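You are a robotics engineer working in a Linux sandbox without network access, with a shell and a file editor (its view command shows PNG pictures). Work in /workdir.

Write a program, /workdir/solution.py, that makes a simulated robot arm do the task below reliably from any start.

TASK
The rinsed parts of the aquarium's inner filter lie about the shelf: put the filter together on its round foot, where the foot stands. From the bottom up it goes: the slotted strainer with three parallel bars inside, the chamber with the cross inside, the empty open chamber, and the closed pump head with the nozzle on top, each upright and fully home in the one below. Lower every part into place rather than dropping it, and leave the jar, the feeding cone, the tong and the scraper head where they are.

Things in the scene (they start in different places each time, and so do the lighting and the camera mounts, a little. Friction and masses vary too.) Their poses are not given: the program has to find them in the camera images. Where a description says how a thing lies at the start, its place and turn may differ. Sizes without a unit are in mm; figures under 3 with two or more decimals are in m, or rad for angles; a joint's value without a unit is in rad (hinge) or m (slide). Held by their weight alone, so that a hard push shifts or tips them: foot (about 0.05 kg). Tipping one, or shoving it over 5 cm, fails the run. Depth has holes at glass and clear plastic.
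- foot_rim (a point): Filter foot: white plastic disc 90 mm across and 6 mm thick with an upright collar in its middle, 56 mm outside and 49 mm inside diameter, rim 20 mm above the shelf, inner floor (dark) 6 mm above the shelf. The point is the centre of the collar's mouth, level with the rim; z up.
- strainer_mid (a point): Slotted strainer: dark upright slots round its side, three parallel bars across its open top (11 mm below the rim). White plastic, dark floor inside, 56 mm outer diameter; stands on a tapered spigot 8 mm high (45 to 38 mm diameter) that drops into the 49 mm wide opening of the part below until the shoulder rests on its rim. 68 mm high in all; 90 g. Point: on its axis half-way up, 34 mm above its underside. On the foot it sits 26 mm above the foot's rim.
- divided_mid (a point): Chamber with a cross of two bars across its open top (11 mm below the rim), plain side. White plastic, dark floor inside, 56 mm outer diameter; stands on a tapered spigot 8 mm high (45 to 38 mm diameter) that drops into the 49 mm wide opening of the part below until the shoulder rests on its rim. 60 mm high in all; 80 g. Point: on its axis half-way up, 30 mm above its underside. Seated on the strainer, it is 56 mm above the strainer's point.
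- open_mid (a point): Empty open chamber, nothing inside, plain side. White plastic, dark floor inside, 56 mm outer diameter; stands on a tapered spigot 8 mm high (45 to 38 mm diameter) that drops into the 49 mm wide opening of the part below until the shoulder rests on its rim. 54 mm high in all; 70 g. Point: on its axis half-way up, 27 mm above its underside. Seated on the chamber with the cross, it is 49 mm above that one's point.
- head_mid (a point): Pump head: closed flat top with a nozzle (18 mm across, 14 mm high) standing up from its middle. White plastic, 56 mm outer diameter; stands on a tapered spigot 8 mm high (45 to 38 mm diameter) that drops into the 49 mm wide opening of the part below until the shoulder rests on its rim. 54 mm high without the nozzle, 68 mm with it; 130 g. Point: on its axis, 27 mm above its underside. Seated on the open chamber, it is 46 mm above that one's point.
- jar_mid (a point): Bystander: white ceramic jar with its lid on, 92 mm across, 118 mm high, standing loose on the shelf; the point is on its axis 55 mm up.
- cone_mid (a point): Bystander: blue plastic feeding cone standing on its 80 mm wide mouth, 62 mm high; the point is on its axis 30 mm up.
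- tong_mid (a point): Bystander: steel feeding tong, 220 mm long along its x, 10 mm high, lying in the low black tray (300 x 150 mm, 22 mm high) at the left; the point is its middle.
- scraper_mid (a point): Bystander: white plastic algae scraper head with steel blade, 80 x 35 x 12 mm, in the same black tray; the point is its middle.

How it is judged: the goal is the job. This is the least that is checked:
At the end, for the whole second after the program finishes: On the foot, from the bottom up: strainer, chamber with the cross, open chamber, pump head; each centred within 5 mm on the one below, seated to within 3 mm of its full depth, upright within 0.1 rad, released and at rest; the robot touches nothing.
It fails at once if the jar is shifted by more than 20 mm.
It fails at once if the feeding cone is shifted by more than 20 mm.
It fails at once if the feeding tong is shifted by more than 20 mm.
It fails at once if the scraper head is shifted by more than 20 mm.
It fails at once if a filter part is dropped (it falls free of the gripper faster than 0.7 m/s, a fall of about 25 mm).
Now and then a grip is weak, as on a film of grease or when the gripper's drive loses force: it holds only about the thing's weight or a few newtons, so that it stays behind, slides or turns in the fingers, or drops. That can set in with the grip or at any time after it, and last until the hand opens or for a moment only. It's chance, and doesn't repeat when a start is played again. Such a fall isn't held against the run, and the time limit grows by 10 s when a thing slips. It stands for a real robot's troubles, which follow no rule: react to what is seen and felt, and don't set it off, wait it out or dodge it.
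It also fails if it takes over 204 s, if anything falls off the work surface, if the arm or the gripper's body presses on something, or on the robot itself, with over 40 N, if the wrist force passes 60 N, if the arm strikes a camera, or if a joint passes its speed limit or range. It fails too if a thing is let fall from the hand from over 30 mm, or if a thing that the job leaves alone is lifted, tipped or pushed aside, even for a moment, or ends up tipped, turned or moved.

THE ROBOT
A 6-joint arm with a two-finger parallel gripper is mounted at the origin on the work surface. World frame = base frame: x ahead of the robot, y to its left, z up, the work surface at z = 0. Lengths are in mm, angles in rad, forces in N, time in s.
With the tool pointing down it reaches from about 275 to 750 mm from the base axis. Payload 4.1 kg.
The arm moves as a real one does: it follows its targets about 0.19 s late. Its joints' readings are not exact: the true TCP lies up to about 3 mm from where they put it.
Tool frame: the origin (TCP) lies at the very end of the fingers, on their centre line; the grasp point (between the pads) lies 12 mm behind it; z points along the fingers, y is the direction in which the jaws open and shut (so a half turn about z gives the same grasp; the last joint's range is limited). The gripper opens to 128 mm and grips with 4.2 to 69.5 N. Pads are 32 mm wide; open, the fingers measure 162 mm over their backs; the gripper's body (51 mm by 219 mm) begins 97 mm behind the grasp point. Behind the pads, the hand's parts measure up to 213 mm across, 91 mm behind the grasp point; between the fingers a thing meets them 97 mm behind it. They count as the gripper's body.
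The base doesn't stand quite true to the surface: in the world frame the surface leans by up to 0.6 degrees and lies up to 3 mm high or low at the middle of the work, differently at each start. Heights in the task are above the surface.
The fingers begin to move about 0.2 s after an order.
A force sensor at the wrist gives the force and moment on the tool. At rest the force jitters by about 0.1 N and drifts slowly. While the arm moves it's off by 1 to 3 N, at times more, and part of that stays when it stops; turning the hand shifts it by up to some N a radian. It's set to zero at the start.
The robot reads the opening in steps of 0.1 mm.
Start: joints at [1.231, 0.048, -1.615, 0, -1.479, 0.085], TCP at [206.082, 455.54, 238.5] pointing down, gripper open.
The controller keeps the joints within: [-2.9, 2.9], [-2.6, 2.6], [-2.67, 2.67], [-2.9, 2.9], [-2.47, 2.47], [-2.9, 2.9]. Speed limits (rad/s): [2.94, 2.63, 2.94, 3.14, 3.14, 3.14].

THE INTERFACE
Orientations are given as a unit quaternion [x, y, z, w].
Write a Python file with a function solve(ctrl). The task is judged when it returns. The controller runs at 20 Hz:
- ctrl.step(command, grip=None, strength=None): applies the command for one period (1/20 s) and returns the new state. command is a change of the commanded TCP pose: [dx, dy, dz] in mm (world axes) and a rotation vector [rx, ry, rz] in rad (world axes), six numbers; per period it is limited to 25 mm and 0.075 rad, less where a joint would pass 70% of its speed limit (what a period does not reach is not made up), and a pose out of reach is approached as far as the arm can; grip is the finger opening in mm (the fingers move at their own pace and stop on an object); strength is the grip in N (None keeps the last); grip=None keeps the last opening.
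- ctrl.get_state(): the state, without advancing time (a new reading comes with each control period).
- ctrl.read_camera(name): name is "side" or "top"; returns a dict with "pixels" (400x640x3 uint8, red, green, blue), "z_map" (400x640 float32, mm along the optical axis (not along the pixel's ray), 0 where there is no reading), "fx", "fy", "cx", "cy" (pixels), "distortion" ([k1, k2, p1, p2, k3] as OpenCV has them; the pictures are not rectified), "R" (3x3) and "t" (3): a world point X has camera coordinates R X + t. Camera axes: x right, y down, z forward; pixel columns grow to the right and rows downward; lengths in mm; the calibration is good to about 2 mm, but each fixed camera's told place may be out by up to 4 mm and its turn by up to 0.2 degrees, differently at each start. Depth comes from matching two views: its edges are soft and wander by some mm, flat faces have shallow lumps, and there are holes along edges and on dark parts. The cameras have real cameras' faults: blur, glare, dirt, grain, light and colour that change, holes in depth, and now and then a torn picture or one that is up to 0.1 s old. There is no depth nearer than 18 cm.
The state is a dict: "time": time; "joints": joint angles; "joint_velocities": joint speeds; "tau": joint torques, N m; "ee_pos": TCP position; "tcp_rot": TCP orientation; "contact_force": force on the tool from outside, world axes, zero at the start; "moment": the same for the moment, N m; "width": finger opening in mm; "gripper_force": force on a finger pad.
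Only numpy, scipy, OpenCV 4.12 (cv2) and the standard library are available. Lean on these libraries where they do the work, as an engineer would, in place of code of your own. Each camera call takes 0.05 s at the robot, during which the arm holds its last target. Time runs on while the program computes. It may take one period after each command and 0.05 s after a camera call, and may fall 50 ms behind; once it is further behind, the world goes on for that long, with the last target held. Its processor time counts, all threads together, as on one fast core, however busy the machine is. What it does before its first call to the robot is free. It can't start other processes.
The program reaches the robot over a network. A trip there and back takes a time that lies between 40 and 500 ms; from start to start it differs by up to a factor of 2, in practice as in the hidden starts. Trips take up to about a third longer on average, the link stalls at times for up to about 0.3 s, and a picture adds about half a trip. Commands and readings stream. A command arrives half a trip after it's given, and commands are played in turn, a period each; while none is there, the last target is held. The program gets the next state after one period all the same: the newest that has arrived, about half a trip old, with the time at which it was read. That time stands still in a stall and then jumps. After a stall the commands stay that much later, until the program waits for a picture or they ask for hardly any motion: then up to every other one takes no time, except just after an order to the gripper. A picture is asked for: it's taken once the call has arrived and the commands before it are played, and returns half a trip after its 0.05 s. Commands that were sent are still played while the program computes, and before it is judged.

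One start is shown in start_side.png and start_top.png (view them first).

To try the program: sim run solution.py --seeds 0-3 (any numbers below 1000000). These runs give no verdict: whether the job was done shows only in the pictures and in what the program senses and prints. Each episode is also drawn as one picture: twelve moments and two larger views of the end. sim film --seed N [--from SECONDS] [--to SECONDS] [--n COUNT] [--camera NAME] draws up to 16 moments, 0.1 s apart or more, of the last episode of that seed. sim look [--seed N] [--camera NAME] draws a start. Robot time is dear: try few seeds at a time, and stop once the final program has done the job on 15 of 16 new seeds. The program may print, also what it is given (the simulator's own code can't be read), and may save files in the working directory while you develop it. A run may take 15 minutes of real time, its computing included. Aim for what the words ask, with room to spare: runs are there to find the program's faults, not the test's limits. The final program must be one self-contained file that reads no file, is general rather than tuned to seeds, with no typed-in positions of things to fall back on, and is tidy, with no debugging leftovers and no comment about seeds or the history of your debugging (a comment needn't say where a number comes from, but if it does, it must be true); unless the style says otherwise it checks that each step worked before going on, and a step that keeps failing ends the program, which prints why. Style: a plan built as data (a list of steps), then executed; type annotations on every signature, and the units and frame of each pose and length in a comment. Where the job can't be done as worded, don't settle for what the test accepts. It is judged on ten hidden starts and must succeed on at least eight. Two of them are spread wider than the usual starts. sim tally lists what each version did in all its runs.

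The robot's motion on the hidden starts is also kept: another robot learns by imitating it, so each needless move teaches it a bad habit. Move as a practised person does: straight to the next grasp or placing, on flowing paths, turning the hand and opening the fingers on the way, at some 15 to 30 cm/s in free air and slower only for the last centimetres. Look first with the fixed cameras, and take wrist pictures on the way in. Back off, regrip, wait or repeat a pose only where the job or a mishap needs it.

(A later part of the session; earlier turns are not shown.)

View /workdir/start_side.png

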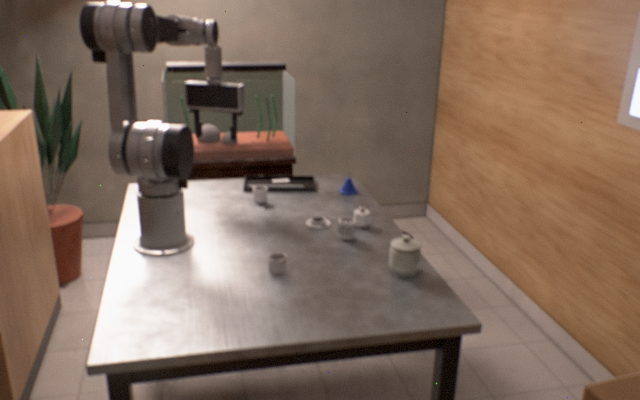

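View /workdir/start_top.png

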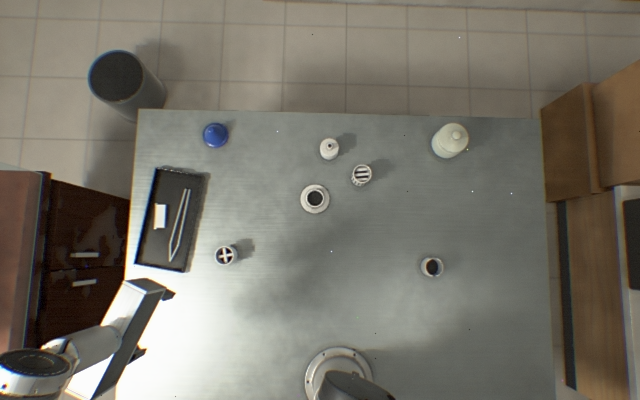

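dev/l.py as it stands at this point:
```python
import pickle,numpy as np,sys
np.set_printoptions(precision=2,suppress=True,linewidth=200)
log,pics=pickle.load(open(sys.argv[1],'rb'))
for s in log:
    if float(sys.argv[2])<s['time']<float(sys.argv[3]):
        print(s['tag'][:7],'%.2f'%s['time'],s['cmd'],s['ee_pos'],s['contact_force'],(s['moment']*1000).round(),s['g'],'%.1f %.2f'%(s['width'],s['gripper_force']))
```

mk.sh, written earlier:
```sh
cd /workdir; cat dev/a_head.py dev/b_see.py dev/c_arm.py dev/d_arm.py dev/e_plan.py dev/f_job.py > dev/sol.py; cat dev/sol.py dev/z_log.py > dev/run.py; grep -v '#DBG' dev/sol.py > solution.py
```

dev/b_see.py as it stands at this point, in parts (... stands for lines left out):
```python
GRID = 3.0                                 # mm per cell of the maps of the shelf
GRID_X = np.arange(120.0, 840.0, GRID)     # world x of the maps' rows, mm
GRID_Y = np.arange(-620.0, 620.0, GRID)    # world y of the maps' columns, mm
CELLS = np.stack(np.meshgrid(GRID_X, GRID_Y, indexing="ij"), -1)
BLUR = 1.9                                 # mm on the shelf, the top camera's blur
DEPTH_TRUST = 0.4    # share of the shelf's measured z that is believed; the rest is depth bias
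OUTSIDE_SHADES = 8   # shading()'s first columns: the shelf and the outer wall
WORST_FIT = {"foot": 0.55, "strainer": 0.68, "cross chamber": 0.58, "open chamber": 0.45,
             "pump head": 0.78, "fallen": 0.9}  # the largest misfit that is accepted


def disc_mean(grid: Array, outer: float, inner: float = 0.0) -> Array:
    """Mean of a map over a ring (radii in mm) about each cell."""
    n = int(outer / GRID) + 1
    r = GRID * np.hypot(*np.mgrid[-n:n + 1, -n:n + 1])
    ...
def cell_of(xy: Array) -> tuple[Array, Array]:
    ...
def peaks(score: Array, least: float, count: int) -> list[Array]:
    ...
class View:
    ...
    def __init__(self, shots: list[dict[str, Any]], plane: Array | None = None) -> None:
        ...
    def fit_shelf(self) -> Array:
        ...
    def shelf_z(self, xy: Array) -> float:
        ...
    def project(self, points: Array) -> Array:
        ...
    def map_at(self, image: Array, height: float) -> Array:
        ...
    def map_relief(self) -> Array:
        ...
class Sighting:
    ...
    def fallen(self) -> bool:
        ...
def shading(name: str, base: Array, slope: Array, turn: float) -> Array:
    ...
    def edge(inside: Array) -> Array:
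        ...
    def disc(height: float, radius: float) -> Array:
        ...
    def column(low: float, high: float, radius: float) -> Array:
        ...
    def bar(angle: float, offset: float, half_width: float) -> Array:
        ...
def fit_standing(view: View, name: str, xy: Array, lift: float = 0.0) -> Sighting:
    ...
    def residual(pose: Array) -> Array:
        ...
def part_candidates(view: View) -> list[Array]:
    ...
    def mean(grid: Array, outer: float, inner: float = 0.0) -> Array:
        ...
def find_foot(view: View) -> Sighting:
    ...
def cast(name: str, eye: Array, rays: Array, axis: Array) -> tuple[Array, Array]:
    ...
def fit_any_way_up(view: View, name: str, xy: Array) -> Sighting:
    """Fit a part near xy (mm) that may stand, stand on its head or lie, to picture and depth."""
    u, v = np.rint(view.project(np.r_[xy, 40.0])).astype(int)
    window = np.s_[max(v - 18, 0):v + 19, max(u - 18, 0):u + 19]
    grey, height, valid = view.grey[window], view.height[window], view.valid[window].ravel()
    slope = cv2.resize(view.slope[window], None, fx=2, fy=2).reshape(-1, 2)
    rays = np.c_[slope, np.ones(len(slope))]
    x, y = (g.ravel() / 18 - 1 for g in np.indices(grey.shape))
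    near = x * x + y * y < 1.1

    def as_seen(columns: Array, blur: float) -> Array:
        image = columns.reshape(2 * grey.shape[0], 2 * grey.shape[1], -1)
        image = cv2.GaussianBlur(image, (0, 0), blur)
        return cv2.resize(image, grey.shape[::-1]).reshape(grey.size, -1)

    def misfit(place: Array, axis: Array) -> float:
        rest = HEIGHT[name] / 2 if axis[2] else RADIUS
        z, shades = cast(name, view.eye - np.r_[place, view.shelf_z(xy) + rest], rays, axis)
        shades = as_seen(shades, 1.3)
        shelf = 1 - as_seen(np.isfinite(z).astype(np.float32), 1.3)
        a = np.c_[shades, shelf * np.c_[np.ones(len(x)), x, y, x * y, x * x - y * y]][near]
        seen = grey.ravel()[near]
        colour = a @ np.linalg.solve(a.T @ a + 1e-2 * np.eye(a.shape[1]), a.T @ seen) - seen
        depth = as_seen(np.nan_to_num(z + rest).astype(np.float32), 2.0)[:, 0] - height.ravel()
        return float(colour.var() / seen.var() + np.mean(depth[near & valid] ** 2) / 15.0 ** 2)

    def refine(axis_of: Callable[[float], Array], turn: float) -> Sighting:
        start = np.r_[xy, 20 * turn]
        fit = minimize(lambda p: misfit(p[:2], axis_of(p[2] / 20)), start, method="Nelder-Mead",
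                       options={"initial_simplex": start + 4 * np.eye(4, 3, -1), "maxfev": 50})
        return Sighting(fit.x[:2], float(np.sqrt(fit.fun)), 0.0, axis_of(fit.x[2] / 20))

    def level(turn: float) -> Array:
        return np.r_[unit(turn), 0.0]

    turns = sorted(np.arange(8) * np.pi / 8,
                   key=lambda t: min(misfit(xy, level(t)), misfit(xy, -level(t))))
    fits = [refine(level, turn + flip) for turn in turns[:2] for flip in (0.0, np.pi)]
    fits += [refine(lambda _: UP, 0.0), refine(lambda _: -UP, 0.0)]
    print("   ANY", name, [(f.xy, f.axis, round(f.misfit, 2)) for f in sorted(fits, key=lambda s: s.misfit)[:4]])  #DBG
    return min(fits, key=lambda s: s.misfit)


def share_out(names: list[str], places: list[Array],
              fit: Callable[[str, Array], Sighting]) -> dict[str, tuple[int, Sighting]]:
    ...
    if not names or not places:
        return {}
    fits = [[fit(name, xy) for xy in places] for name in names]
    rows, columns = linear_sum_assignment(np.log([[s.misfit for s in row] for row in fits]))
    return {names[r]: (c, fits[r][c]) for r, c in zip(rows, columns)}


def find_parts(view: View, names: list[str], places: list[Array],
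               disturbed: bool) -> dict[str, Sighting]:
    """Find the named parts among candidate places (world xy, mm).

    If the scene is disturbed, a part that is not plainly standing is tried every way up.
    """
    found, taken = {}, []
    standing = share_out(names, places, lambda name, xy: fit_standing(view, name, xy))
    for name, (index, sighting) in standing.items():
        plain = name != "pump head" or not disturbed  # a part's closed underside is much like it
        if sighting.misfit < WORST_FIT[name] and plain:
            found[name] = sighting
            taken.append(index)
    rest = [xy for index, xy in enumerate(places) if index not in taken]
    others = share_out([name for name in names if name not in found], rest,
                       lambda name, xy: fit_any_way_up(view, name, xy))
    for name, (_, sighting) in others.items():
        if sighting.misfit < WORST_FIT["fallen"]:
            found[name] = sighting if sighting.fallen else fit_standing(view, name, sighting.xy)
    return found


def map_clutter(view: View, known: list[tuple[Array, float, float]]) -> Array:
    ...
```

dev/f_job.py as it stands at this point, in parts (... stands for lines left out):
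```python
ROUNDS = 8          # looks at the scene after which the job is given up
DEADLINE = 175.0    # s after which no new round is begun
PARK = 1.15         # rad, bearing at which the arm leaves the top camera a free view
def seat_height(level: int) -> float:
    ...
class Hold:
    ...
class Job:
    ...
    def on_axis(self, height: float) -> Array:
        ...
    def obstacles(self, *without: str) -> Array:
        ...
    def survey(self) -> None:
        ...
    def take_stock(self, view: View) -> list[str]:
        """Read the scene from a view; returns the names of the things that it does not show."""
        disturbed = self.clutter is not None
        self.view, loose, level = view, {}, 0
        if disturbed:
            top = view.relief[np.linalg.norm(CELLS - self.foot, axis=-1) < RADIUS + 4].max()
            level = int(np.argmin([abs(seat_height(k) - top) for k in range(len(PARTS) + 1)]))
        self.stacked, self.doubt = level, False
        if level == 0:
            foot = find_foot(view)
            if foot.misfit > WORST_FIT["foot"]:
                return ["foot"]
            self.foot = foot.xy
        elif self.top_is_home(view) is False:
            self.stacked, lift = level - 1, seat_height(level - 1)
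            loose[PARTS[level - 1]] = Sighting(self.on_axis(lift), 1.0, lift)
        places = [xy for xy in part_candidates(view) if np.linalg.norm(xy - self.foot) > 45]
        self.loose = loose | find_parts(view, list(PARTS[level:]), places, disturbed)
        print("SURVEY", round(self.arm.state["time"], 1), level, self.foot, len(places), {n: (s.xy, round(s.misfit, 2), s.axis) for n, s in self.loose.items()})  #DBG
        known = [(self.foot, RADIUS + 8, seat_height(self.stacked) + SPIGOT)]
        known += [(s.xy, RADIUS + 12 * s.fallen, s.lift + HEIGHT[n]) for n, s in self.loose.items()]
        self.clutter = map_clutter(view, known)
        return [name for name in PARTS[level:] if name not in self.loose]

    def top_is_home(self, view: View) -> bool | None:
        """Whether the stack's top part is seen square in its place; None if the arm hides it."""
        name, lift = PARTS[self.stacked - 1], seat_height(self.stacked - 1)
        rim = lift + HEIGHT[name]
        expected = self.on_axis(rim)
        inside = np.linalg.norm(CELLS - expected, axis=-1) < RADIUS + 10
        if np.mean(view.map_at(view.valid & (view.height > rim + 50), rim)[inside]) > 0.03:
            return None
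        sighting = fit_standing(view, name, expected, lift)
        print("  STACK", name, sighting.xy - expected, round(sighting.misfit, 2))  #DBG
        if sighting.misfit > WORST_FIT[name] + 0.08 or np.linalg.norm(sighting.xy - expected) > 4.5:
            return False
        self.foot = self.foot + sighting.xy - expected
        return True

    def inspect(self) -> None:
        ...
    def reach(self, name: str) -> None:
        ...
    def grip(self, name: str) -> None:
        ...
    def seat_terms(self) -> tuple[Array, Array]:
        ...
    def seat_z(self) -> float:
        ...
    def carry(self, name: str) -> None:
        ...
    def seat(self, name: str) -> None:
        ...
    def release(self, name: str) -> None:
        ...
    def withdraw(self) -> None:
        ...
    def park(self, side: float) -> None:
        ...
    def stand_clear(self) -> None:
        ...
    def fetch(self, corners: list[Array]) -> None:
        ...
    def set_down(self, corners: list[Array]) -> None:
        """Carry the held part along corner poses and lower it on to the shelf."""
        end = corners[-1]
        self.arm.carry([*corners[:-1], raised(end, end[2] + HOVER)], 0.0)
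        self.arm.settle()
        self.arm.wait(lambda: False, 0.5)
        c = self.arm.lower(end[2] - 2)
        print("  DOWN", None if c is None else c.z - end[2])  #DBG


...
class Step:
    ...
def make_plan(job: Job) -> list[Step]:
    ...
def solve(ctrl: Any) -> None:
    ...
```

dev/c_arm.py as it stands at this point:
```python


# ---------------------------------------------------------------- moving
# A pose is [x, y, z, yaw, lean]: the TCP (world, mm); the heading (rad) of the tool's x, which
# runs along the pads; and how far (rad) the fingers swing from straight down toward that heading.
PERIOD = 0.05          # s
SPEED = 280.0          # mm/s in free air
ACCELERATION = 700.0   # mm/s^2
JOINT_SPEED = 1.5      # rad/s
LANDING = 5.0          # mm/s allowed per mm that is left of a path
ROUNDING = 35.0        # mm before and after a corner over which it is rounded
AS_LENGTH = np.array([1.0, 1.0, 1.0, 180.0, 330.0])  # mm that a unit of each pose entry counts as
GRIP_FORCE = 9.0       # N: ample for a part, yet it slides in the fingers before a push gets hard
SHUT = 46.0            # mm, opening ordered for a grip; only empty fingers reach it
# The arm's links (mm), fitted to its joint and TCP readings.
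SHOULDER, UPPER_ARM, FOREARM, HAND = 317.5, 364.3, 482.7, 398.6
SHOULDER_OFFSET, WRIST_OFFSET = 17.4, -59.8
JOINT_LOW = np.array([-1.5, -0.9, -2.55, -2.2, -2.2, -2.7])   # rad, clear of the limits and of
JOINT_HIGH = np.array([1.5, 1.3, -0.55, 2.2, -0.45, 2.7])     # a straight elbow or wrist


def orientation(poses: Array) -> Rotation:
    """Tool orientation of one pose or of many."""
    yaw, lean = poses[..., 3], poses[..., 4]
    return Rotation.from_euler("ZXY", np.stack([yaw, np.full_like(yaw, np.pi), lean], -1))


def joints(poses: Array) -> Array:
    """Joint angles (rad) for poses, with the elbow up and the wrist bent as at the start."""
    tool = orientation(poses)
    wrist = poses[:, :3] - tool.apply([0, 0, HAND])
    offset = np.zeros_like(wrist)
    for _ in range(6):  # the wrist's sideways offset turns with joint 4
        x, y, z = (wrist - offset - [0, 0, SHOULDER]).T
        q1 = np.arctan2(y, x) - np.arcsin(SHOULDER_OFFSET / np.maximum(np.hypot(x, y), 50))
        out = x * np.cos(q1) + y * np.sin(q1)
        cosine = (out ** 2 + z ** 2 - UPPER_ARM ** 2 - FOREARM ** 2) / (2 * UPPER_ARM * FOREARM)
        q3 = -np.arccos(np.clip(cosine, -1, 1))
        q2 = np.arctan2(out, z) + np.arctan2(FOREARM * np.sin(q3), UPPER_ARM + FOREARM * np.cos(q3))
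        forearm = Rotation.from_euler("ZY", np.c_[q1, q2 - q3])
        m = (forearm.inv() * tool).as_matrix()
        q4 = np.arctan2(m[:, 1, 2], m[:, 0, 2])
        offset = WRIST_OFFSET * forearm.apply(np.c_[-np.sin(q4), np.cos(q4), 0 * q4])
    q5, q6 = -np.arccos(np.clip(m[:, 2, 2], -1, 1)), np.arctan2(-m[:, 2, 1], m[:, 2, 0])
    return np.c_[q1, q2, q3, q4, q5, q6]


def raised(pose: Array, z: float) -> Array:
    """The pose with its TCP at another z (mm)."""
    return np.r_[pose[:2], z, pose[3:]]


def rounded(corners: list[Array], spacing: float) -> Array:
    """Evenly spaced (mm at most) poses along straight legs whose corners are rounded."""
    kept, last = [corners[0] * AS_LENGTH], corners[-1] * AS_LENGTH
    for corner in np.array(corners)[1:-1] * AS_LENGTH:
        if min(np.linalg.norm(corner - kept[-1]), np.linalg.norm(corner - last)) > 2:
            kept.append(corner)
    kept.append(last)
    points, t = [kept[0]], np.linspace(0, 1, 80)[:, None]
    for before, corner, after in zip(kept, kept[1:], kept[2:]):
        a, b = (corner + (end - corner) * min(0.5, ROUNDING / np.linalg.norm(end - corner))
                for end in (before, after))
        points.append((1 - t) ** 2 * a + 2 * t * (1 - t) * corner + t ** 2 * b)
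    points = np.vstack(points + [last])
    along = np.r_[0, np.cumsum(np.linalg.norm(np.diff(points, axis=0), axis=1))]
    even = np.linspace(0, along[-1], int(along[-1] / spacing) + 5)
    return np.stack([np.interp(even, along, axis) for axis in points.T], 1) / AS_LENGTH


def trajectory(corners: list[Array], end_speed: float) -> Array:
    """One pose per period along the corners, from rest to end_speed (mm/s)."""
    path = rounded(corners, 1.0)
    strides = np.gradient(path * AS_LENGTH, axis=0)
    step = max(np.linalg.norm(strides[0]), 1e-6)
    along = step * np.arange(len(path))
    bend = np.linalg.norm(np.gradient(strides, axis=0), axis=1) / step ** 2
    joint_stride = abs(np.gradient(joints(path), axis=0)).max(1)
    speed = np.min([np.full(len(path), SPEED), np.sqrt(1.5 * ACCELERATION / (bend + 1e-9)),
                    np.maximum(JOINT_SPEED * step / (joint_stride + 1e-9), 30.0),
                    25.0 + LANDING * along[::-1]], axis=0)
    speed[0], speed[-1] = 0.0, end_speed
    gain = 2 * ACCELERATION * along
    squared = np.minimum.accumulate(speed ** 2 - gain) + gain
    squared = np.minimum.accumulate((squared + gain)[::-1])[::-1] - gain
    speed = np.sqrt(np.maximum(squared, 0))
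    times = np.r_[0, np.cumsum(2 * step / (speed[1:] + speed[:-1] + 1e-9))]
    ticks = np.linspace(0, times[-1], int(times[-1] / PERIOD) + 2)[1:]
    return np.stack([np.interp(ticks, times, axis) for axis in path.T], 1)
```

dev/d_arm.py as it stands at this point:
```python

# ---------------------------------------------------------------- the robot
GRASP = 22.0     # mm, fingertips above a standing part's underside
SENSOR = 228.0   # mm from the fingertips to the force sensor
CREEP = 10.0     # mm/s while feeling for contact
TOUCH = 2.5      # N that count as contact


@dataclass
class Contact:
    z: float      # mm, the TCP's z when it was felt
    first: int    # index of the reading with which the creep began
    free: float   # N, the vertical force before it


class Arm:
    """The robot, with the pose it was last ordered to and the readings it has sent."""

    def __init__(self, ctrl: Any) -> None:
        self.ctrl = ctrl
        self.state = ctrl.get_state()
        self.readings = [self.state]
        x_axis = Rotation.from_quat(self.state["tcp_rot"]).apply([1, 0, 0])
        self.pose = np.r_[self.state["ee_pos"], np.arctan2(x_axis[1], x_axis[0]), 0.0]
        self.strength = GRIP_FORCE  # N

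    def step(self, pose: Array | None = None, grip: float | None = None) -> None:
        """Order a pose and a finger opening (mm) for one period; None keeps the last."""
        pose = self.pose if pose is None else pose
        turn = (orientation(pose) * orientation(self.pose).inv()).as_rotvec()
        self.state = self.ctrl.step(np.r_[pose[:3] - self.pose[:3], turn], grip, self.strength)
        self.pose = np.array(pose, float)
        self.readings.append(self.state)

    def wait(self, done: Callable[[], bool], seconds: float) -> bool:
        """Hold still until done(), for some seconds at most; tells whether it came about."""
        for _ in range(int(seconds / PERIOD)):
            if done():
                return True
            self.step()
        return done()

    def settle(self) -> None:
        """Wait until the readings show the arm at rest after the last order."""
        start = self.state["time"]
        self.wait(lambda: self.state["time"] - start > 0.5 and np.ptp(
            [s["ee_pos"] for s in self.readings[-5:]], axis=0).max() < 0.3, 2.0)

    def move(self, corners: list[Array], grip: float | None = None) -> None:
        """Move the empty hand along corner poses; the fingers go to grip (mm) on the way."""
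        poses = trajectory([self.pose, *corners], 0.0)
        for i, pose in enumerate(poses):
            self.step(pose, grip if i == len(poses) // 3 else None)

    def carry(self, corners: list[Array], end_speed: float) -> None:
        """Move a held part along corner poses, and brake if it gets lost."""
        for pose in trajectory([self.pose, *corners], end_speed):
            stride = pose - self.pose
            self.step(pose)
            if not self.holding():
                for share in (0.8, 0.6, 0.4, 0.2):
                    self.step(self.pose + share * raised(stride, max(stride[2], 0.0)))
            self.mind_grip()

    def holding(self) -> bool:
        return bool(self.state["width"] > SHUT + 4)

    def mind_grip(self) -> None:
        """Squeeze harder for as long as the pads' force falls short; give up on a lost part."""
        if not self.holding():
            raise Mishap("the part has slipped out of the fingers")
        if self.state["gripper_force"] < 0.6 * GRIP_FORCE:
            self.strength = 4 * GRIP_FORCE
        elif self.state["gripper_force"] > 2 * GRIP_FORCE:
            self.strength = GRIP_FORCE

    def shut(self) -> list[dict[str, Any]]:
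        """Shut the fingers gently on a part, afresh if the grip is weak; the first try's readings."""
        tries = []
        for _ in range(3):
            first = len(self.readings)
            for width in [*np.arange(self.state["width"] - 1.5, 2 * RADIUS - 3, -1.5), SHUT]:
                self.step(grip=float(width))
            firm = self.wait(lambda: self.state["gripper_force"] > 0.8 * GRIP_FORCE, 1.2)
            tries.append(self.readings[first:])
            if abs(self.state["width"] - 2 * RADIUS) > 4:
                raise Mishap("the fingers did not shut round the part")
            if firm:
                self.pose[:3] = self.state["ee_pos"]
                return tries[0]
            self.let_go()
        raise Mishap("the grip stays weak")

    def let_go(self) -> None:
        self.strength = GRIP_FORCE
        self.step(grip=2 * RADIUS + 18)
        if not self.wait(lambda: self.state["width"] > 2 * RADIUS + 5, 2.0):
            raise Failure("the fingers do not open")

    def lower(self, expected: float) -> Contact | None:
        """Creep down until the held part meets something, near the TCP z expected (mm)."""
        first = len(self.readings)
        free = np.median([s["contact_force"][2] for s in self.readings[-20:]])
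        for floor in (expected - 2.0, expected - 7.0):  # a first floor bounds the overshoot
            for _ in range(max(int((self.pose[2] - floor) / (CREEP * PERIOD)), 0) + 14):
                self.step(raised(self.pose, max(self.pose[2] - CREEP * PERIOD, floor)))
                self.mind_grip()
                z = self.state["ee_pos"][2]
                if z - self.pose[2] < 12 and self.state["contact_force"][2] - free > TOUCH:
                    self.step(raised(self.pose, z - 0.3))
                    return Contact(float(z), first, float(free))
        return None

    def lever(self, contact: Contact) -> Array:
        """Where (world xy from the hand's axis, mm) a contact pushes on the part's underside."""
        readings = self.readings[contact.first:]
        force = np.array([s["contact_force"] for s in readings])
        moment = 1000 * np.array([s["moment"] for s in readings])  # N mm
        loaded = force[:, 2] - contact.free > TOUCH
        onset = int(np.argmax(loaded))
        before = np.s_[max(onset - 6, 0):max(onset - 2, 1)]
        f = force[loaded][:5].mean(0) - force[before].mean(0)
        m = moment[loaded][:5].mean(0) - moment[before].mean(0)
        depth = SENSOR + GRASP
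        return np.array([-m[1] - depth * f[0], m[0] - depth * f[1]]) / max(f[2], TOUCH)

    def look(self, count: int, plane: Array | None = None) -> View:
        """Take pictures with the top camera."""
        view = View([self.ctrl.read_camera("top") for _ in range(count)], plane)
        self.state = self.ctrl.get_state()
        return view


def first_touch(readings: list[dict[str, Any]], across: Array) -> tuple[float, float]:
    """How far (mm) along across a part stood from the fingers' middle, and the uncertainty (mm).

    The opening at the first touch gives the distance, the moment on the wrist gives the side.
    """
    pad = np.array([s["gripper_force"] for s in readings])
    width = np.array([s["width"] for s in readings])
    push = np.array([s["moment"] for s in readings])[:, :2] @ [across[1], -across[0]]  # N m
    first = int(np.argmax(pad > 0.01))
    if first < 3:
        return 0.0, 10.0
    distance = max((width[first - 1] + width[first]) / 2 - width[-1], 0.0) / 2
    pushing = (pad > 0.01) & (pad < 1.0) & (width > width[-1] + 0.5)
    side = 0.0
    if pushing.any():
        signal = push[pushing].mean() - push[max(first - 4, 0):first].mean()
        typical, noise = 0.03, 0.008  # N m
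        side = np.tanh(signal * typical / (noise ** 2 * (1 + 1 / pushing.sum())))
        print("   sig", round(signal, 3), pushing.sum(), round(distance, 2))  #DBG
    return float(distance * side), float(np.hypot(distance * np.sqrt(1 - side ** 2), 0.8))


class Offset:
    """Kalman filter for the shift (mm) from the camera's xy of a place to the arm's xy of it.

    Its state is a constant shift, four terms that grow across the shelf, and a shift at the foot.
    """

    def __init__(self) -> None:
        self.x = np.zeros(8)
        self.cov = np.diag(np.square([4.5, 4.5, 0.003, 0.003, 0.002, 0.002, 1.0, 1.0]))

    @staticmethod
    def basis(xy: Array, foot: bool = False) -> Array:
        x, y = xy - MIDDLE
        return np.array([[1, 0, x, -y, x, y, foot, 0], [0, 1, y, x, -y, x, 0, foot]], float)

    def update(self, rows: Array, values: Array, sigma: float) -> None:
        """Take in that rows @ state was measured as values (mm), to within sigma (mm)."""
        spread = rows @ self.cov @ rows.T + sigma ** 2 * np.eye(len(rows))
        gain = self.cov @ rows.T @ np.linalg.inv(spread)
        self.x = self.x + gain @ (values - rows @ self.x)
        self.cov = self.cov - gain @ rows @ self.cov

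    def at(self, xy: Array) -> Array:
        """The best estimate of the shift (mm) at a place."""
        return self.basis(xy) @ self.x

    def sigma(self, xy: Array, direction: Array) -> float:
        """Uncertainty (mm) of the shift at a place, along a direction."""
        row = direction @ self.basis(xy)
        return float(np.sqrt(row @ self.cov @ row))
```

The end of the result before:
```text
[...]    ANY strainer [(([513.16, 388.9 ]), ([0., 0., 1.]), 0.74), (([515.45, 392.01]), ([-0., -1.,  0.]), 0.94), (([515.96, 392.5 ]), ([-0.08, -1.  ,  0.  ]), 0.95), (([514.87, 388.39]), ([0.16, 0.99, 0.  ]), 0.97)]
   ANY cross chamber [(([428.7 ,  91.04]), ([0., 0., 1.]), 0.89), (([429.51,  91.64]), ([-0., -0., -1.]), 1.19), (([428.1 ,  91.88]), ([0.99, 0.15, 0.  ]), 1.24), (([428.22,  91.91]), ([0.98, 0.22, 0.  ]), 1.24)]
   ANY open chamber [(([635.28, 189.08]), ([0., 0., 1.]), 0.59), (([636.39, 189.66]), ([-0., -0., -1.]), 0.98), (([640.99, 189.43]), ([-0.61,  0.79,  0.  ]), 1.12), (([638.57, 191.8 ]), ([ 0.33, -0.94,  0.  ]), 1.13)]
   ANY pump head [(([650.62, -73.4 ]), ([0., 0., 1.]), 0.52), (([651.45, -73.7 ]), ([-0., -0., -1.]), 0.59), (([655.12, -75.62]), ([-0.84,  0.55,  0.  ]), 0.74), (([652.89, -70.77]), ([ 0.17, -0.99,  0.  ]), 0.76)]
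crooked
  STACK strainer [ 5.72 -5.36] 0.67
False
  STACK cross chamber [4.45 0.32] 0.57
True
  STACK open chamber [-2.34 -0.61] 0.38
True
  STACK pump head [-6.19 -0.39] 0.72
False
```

```bash
cd /workdir; python3 - <<'E'
def sub(f,*pairs):
    s=open(f).read()
    for a,b in pairs:
        assert a in s,(f,a)
        s=s.replace(a,b)
    open(f,'w').write(s)
sub('dev/b_see.py',('"strainer": 0.68','"strainer": 0.62'),('"pump head": 0.78, "fallen": 0.9','"pump head": 0.68, "fallen": 1.0'),
('''def find_parts(view: View, names: list[str], places: list[Array],
               disturbed: bool) -> dict[str, Sighting]:
    """Find the named parts among candidate places (world xy, mm).

    If the scene is disturbed, a part that is not plainly standing is tried every way up.
    """
''','''def find_parts(view: View, names: list[str], places: list[Array]) -> dict[str, Sighting]:
    """Find parts among places (world xy, mm); one not plainly standing is tried every way up."""
'''),
('''        plain = name != "pump head" or not disturbed  # a part's closed underside is much like it
''',''),(" and plain:",":"),
("    fits += [refine(lambda _: UP, 0.0), refine(lambda _: -UP, 0.0)]\n",'''    fits.append(refine(lambda _: UP, 0.0))
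    if name != "pump head":  # the nozzle keeps the head from standing upside down
        fits.append(refine(lambda _: -UP, 0.0))
'''))
sub('dev/f_job.py',("places, disturbed)","places)"),('''        disturbed = self.clutter is not None
''',''),("        if disturbed:","        if self.foot is not None:"),
('''        if np.mean(view.map_at(view.valid & (view.height > rim + 50), rim)[inside]) > 0.03:
            return None
''','''        heights = view.map_at(np.where(view.valid, view.height, 0), rim)[inside]
        if np.mean(heights > rim + 50) > 0.03:
            return None
'''),
('''        if sighting.misfit > WORST_FIT[name] + 0.08 or np.linalg.norm(sighting.xy - expected) > 4.5:
''','''        print("     ", np.percentile(heights, 92) - rim)  #DBG
        if (np.percentile(heights, 92) < rim - 38 or sighting.misfit > WORST_FIT[name] + 0.15
                or np.linalg.norm(sighting.xy - expected) > 4.5):
'''),
("        self.arm.wait(lambda: False, 0.5)\n",""),
)
sub('dev/c_arm.py',("25.0 + LANDING * along[::-1]]","25.0 + LANDING * np.minimum(along, along[::-1])]"),
("LANDING = 5.0          # mm/s allowed per mm that is left of a path","EASING = 6.0           # mm/s allowed per mm from the nearer end of a path"),("LANDING","EASING"))
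s=open('dev/d_arm.py').read()
a=s.index("    def carry(");b=s.index("    def let_go")
s=s[:a]+'''    def carry(self, corners: list[Array], end_speed: float) -> None:
        """Move a held part along corner poses.

        If the grip fails as the lift begins, the part is taken afresh; if it is lost, the arm brakes.
        """
        start, regrips = self.pose, 0
        poses = trajectory([start, *corners], end_speed)
        i = 0
        while i < len(poses):
            stride = poses[i] - self.pose
            self.step(poses[i])
            i += 1
            if not self.holding():
                for share in (0.8, 0.6, 0.4, 0.2):
                    self.step(self.pose + share * raised(stride, max(stride[2], 0.0)))
                raise Mishap("the part has slipped out of the fingers")
            lifting = self.just_gripped and np.linalg.norm((self.pose - start)[:3]) < 22
            if lifting and not self.firm() and regrips < 2:
                print(f"At {self.state['time']:.1f} s the grip is weak; taking the part afresh.")
                self.move([start])
                self.let_go()
                self.shut()
                i, regrips = 0, regrips + 1
        self.just_gripped = False

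    def holding(self) -> bool:
        return bool(self.state["width"] > SHUT + 4)

    def firm(self) -> bool:
        return bool(self.state["gripper_force"] > 0.75 * GRIP_FORCE)

    def shut(self) -> list[dict[str, Any]]:
        """Shut the fingers gently on a standing or lying part; returns the readings meanwhile."""
        first = len(self.readings)
        for width in [*np.arange(self.opening - 1.5, 2 * RADIUS - 3, -1.5), SHUT]:
            self.step(grip=float(width))
        self.wait(lambda: self.firm() or not self.holding(), 1.2)
        if abs(self.state["width"] - 2 * RADIUS) > 4:
            raise Mishap("the fingers did not shut round the part")
        self.pose = np.r_[self.state["ee_pos"], self.pose[3:]]
        self.just_gripped = True
        return self.readings[first:]

'''+s[b:]
open('dev/d_arm.py','w').write(s)
sub('dev/d_arm.py',("        self.strength = GRIP_FORCE  # N\n",'''        self.opening = float(self.state["width"])  # mm, as last ordered
        self.just_gripped = False                  # the part in the fingers has not been moved yet
'''),("        self.strength = GRIP_FORCE\n",""),("grip, self.strength)","grip, GRIP_FORCE)"),
("        self.pose = np.array(pose, float)\n","        self.pose, self.opening = np.array(pose, float), self.opening if grip is None else grip\n"),
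("                self.mind_grip()\n",'''                if not self.holding():
                    raise Mishap("the part has slipped out of the fingers")
'''))
E
sh dev/mk.sh; sim run dev/run.py --seeds 5-8 | sed 's/array//g; s/, (\[0., 0., 1.\])//g'
```

```text
seed 5: ran (40.18 s, 0.47 s of it while the program computed)
  peaks (forces smoothed over 0.04 s; joint_speed as a share of its limit): {'wrist_N': 19.33, 'joint_speed': 0.32}
  printed:
    SURVEY 1.7 0 [ 635.53 -184.22] 4 {'strainer': (([546.57, 266.85]), 0.31), 'cross chamber': (([476.86, -17.55]), 0.3), 'open chamber': (([ 463.28, -170.33]), 0.19), 'pump head': (([657.63, 137.68]), 0.57)}
      YAW 1.15 18.0
       sig -0.053 1 0.91
      TOUCH strainer -0.91 0.8 e_n -0.9
      SEAT strainer 0.6 t 10.925
      YAW 1.15 18.0
       sig -0.046 1 1.21
      TOUCH cross chamber -1.21 0.8 e_n -2.28
      SEAT cross chamber 0.55 t 18.5917
      YAW 1.15 18.0
       sig -0.05 1 1.43
      TOUCH open chamber -1.43 0.8 e_n -3.36
      SEAT open chamber 0.03 t 26.2083
      YAW 1.15 18.0
      TOUCH pump head 0.0 1.32 e_n -1.37
      SEAT pump head 0.19 t 35.0083
      STACK pump head [-0.17  1.38] 0.54
          4.1604614
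    The filter is put together.
    /workdir/data/r219891_14109.pkl
seed 6: ran (44.13 s, 0.58 s of it while the program computed)
  peaks (forces smoothed over 0.04 s; joint_speed as a share of its limit): {'wrist_N': 17.94, 'joint_speed': 0.22}
  printed:
    SURVEY 1.4 0 [ 417.73 -326.08] 4 {'strainer': (([512.58, 389.77]), 0.49), 'cross chamber': (([428.6 ,  91.25]), 0.27), 'open chamber': (([636.47, 189.73]), 0.2), 'pump head': (([650.72, -73.13]), 0.53)}
      YAW 1.32 18.0
       sig -0.076 5 4.02
      TOUCH strainer -4.02 0.8 e_n -4.02
      SEAT strainer -2.24 t 11.925
      YAW 1.32 18.0
       sig 0.038 2 1.38
      TOUCH cross chamber 1.37 0.8 e_n -2.32
      SEAT cross chamber -1.25 t 21.1167
      YAW 1.32 18.0
       sig 0.043 2 0.96
      TOUCH open chamber 0.96 0.8 e_n -2.33
      SEAT open chamber -1.49 t 31.1667
      YAW 1.32 18.0
      TOUCH pump head 0.0 1.04 e_n -2.18
      SEAT pump head -0.61 t 39.725
      STACK pump head [1.01 0.53] 0.49
          3.5213165
    The filter is put together.
    /workdir/data/r219888_14110.pkl
seed 7: ran (43.58 s, 0.6 s of it while the program computed)
  peaks (forces smoothed over 0.04 s; joint_speed as a share of its limit): {'wrist_N': 19.88, 'joint_speed': 0.27}
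  printed:
    SURVEY 1.7 0 [471.95  61.51] 4 {'strainer': (([ 500.27, -375.79]), 0.54), 'cross chamber': (([ 604.53, -218.22]), 0.35), 'open chamber': (([584.61, 239.23]), 0.17), 'pump head': (([413.84, 306.05]), 0.56)}
      YAW 1.15 18.0
       sig -0.058 2 1.79
      TOUCH strainer -1.79 0.8 e_n -1.88
      SEAT strainer 0.03 t 12.65
      YAW 1.15 18.0
       sig 0.014 1 0.77
      TOUCH cross chamber 0.77 0.8 e_n -1.07
    At 17.1 s the grip is weak; taking the part afresh.
      SEAT cross chamber 0.2 t 23.4
      YAW 1.15 18.0
       sig 0.013 1 1.16
      TOUCH open chamber 1.15 0.81 e_n 0.01
      SEAT open chamber 0.4 t 30.9417
      YAW 1.15 18.0
       sig -0.076 2 1.29
      TOUCH pump head -1.29 0.8 e_n -1.46
      SEAT pump head 1.81 t 38.8583
      STACK pump head [0.05 2.1 ] 0.45
          4.2292023
    The filter is put together.
    /workdir/data/r219905_14114.pkl
seed 8: ran (36.2 s, 0.58 s of it while the program computed)
  peaks (forces smoothed over 0.04 s; joint_speed as a share of its limit): {'wrist_N': 18.5, 'joint_speed': 0.25}
  printed:
    SURVEY 1.0 0 [473.05 -98.26] 4 {'strainer': (([471.6 , 355.63]), 0.46), 'cross chamber': (([ 355.25, -293.33]), 0.36), 'open chamber': (([643.71,   5.57]), 0.2), 'pump head': (([ 604.16, -237.02]), 0.51)}
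      YAW 1.15 18.0
      TOUCH strainer 0.0 0.93 e_n 0.04
      SEAT strainer 0.84 t 9.75
      YAW 1.15 18.0
       sig -0.095 1 1.51
      TOUCH cross chamber -1.51 0.8 e_n -1.63
      SEAT cross chamber -0.08 t 17.2583
      YAW 1.15 18.0
       sig 0.03 1 2.25
      TOUCH open chamber 2.25 0.8 e_n 1.65
      SEAT open chamber 0.18 t 24.55
      YAW 1.15 18.0
      TOUCH pump head 0.0 0.91 e_n 0.07
      SEAT pump head 0.01 t 32.0
      STACK pump head [0.16 0.1 ] 0.59
          4.1862335
    The filter is put together.
    /workdir/data/r219856_14116.pkl
seed 5 drawn, picture: /workdir/pics/film_23_5.png
seed 6 drawn, picture: /workdir/pics/film_23_6.png
seed 7 drawn, picture: /workdir/pics/film_23_7.png
seed 8 drawn, picture: /workdir/pics/film_23_8.png
4 run
```

View /workdir/pics/film_23_7.png

```bash
cd /workdir; python3 dev/l.py data/r219905_14114.pkl 16.7 20.2 | awk 'NR%2==0'; cat > dev/p.py <<'E'
import pickle,numpy as np,cv2,sys
ims=[]
for f in sys.argv[1:]:
    log,_=pickle.load(open(f,'rb'));P=np.array([s['ee_pos'] for s in log]);t=np.array([s['time'] for s in log]);w=np.array([s['width'] for s in log]);F=np.array([s['contact_force'][2] for s in log])
    im=np.full((300,1800,3),255,np.uint8);k=1300/t[-1]
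    v=np.linalg.norm(P[2:]-P[:-2],axis=1)/np.maximum(t[2:]-t[:-2],.03)
    for y,c,tt in((v*.8,(0,0,255),t[1:-1]),(P[:,2],(0,140,0),t),(w,(255,0,0),t),(F*5+20,(0,0,0),t)): cv2.polylines(im,[np.c_[tt*k,295-y].astype(np.int32)],False,c)
    cv2.polylines(im,[np.c_[1550-P[:,1]*.5,295-P[:,2]].astype(np.int32)],False,(0,0,0));ims.append(im)
cv2.imwrite('pics/m.png',np.vstack(ims))
E
python3 dev/p.py data/r219891_14109.pkl data/r219888_14110.pkl data/r219905_14114.pkl data/r219856_14116.pkl
```

View /workdir/pics/m.png

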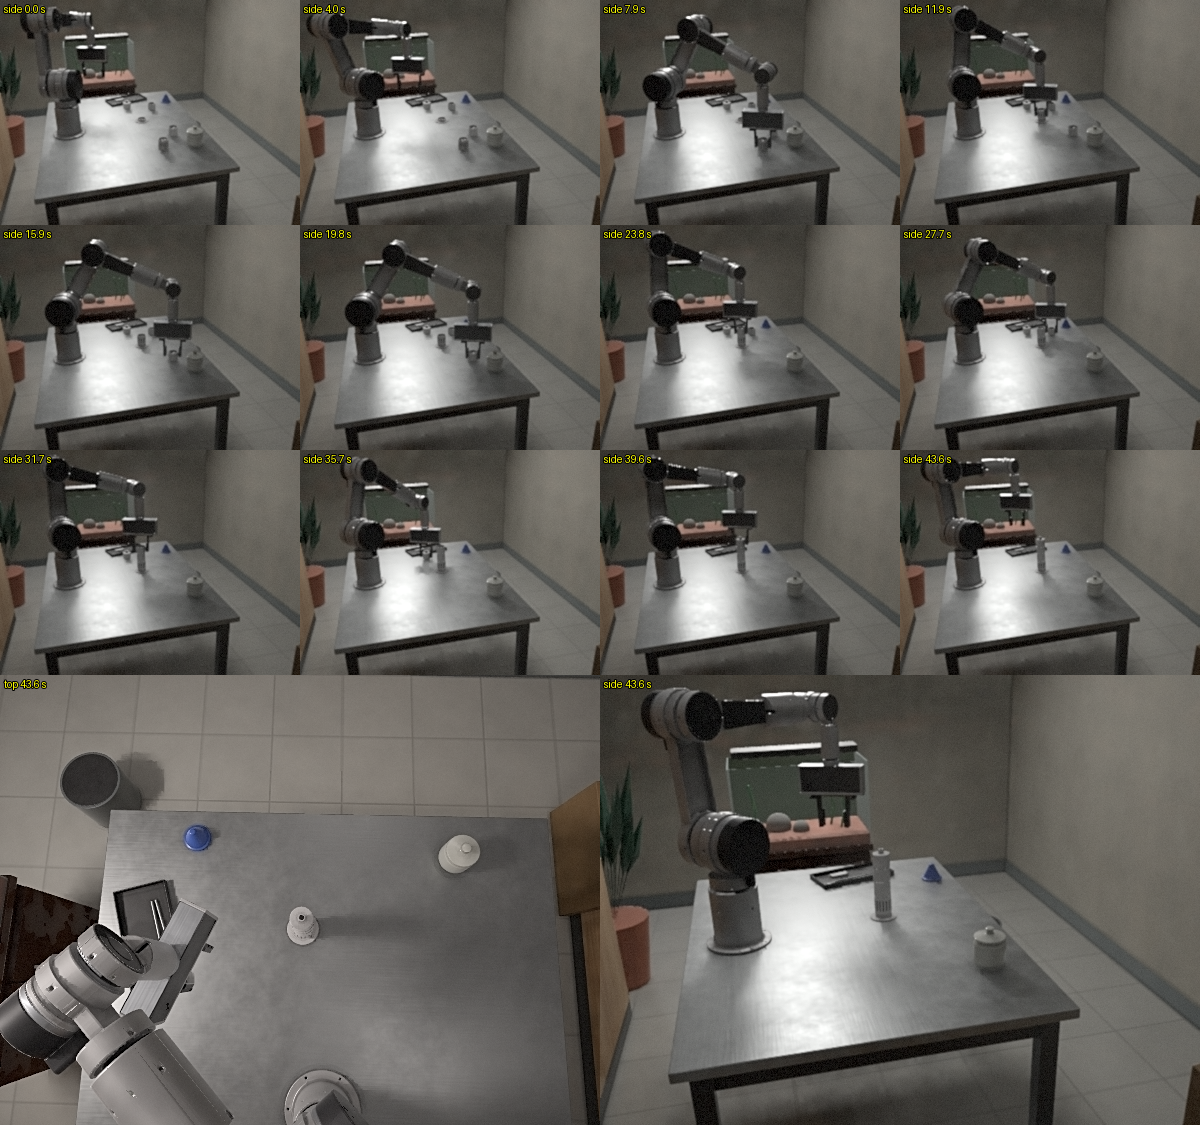

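```text
grip 16.80 [ 606.06 -218.96   21.57] [ 606.34 -218.71   21.76] [-0.07  0.09 -0.15] [13. 14. -3.] None 56.8 0.08
carry 16.91 [ 606.06 -218.96   22.34] [ 606.34 -218.71   21.74] [ 0.09 -0.06  1.25] [ -7. -13.   3.] None 56.0 9.00
carry 16.99 [ 606.06 -218.96   26.  ] [ 606.33 -218.71   21.74] [0.1  0.01 1.21] [  0. -17.   0.] None 56.0 9.00
carry 17.07 [ 606.06 -218.96   32.99] [ 606.3  -218.7    21.69] [0.14 0.07 0.21] [-15. -78.   5.] None 54.6 6.57
carry 17.19 [ 606.06 -218.96   30.73] [ 606.23 -218.76   21.61] [0.25 0.15 0.27] [ 12. -86.  12.] None 54.6 6.50
carry 17.29 [ 606.06 -218.96   25.97] [ 606.18 -218.83   21.58] [0.31 0.18 0.34] [ 36. -69.  -1.] None 54.6 6.50
carry 17.40 [ 606.06 -218.96   22.28] [ 606.16 -218.87   21.57] [-0.02  0.22  0.26] [ 43. -43.  -3.] None 54.6 6.50
carry 17.49 [ 606.06 -218.96   21.57] [ 605.24 -218.64   21.94] [ 0.09 -0.23 -1.81] [-22. -25.  -6.] 74.0 54.6 6.50
carry 17.57 [ 606.06 -218.96   21.57] [ 604.38 -218.42   24.09] [-0.3   0.24 -1.4 ] [ 5. -1. -5.] None 54.6 6.50
carry 17.68 [ 606.06 -218.96   21.57] [ 605.94 -218.9    29.74] [ 0.07 -0.41 -0.34] [3. 3. 2.] None 54.6 6.50
carry 17.76 [ 606.06 -218.96   21.57] [ 607.18 -219.34   31.55] [-0.47  0.09  0.81] [22. 60. 11.] None 54.6 6.50
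carry 17.86 [ 606.06 -218.96   21.57] [ 607.64 -219.48   29.21] [-0.2  -0.03  0.51] [ -1. -11. -10.] None 54.6 6.50
carry 17.98 [ 606.06 -218.96   21.57] [ 606.04 -219.02   23.2 ] [ 0.28 -0.49  0.74] [-54. -84.  -1.] None 54.6 6.50
carry 18.08 [ 606.06 -218.96   21.57] [ 605.02 -218.72   20.7 ] [-0.39 -0.02 -0.39] [13. 13. -4.] None 57.0 0.00
carry 18.18 [ 606.06 -218.96   21.57] [ 605.21 -218.77   20.56] [-0.28 -0.07 -0.08] [ 2. 10. 11.] 72.5 70.1 0.00
carry 18.28 [ 606.06 -218.96   21.57] [ 605.44 -218.83   20.77] [-0.17 -0.21  0.09] [-10.  -1.  -1.] 69.5 73.6 0.00
carry 18.40 [ 606.06 -218.96   21.57] [ 605.67 -218.91   21.15] [-0.28 -0.23  0.28] [-6.  3.  7.] 66.5 73.9 0.00
carry 18.51 [ 606.06 -218.96   21.57] [ 605.79 -218.93   21.37] [-0.26 -0.13  0.15] [-3. -2.  3.] 63.5 74.0 0.00
carry 18.60 [ 606.06 -218.96   21.57] [ 605.81 -218.94   21.42] [-0.27 -0.25  0.01] [1. 4. 7.] 60.5 74.0 0.00
carry 18.69 [ 606.06 -218.96   21.57] [ 605.88 -218.97   21.46] [-0.35 -0.14  0.06] [-9.  8.  7.] 57.5 74.0 0.00
carry 18.79 [ 606.06 -218.96   21.57] [ 605.98 -218.99   21.53] [-0.21 -0.2   0.04] [-0. 14.  5.] 54.5 72.0 0.00
carry 18.90 [ 606.06 -218.96   21.57] [ 606.02 -219.01   21.56] [-0.19 -0.16  0.01] [-1.  8.  2.] None 69.0 0.00
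carry 18.99 [ 606.06 -218.96   21.57] [ 606.01 -219.01   21.56] [-0.3  -0.14 -0.01] [ 4. -1.  4.] None 66.1 0.00
carry 19.10 [ 606.06 -218.96   21.57] [ 606.02 -219.     21.56] [-0.07 -0.43  0.02] [-8.  1. -2.] None 62.9 0.00
carry 19.20 [ 606.06 -218.96   21.57] [ 606.02 -219.01   21.57] [-0.12 -0.16 -0.01] [-15.  -1.  11.] None 60.0 0.00
carry 19.30 [ 606.06 -218.96   21.57] [ 606.03 -219.01   21.57] [-0.12 -0.23  0.04] [-8. -1. -1.] None 57.0 0.00
carry 19.39 [ 606.06 -218.96   21.57] [ 606.04 -219.02   21.57] [-0.03 -0.2  -0.06] [-13. -38.  -0.] None 54.6 9.00
carry 19.49 [ 606.34 -218.65   23.96] [ 606.04 -219.02   21.57] [-0.27 -0.16  0.07] [-4. 29.  0.] None 54.6 9.00
carry 19.58 [ 606.34 -218.65   29.15] [ 606.05 -219.01   21.57] [-0.29 -0.23  0.02] [-5. 31. -2.] None 54.6 9.00
carry 19.68 [ 606.34 -218.65   38.55] [ 606.04 -219.01   21.57] [-0.29 -0.13 -0.04] [-15.  37.  13.] None 54.6 9.00
carry 19.80 [ 605.88 -217.68   54.06] [ 606.05 -219.01   21.58] [-0.33 -0.14 -0.07] [ 9. 10.  7.] None 54.6 9.00
carry 19.88 [ 601.77 -209.09   68.49] [ 606.05 -219.02   21.58] [-0.23 -0.07 -0.78] [-5. 25.  3.] None 54.6 8.99
carry 20.00 [ 592.97 -190.7    79.11] [ 606.05 -219.01   22.58] [-0.33 -0.06 -1.17] [-1.  8. 12.] None 54.6 8.99
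carry 20.09 [ 581.53 -166.76   86.99] [ 605.64 -218.9    25.68] [-0.07  0.38 -1.09] [-1. -5.  3.] None 54.6 8.99
carry 20.19 [ 570.03 -142.72   94.86] [ 605.54 -218.87   32.6 ] [ 0.54  0.32 -1.19] [ -5. -13.  -6.] None 54.6 8.99
```

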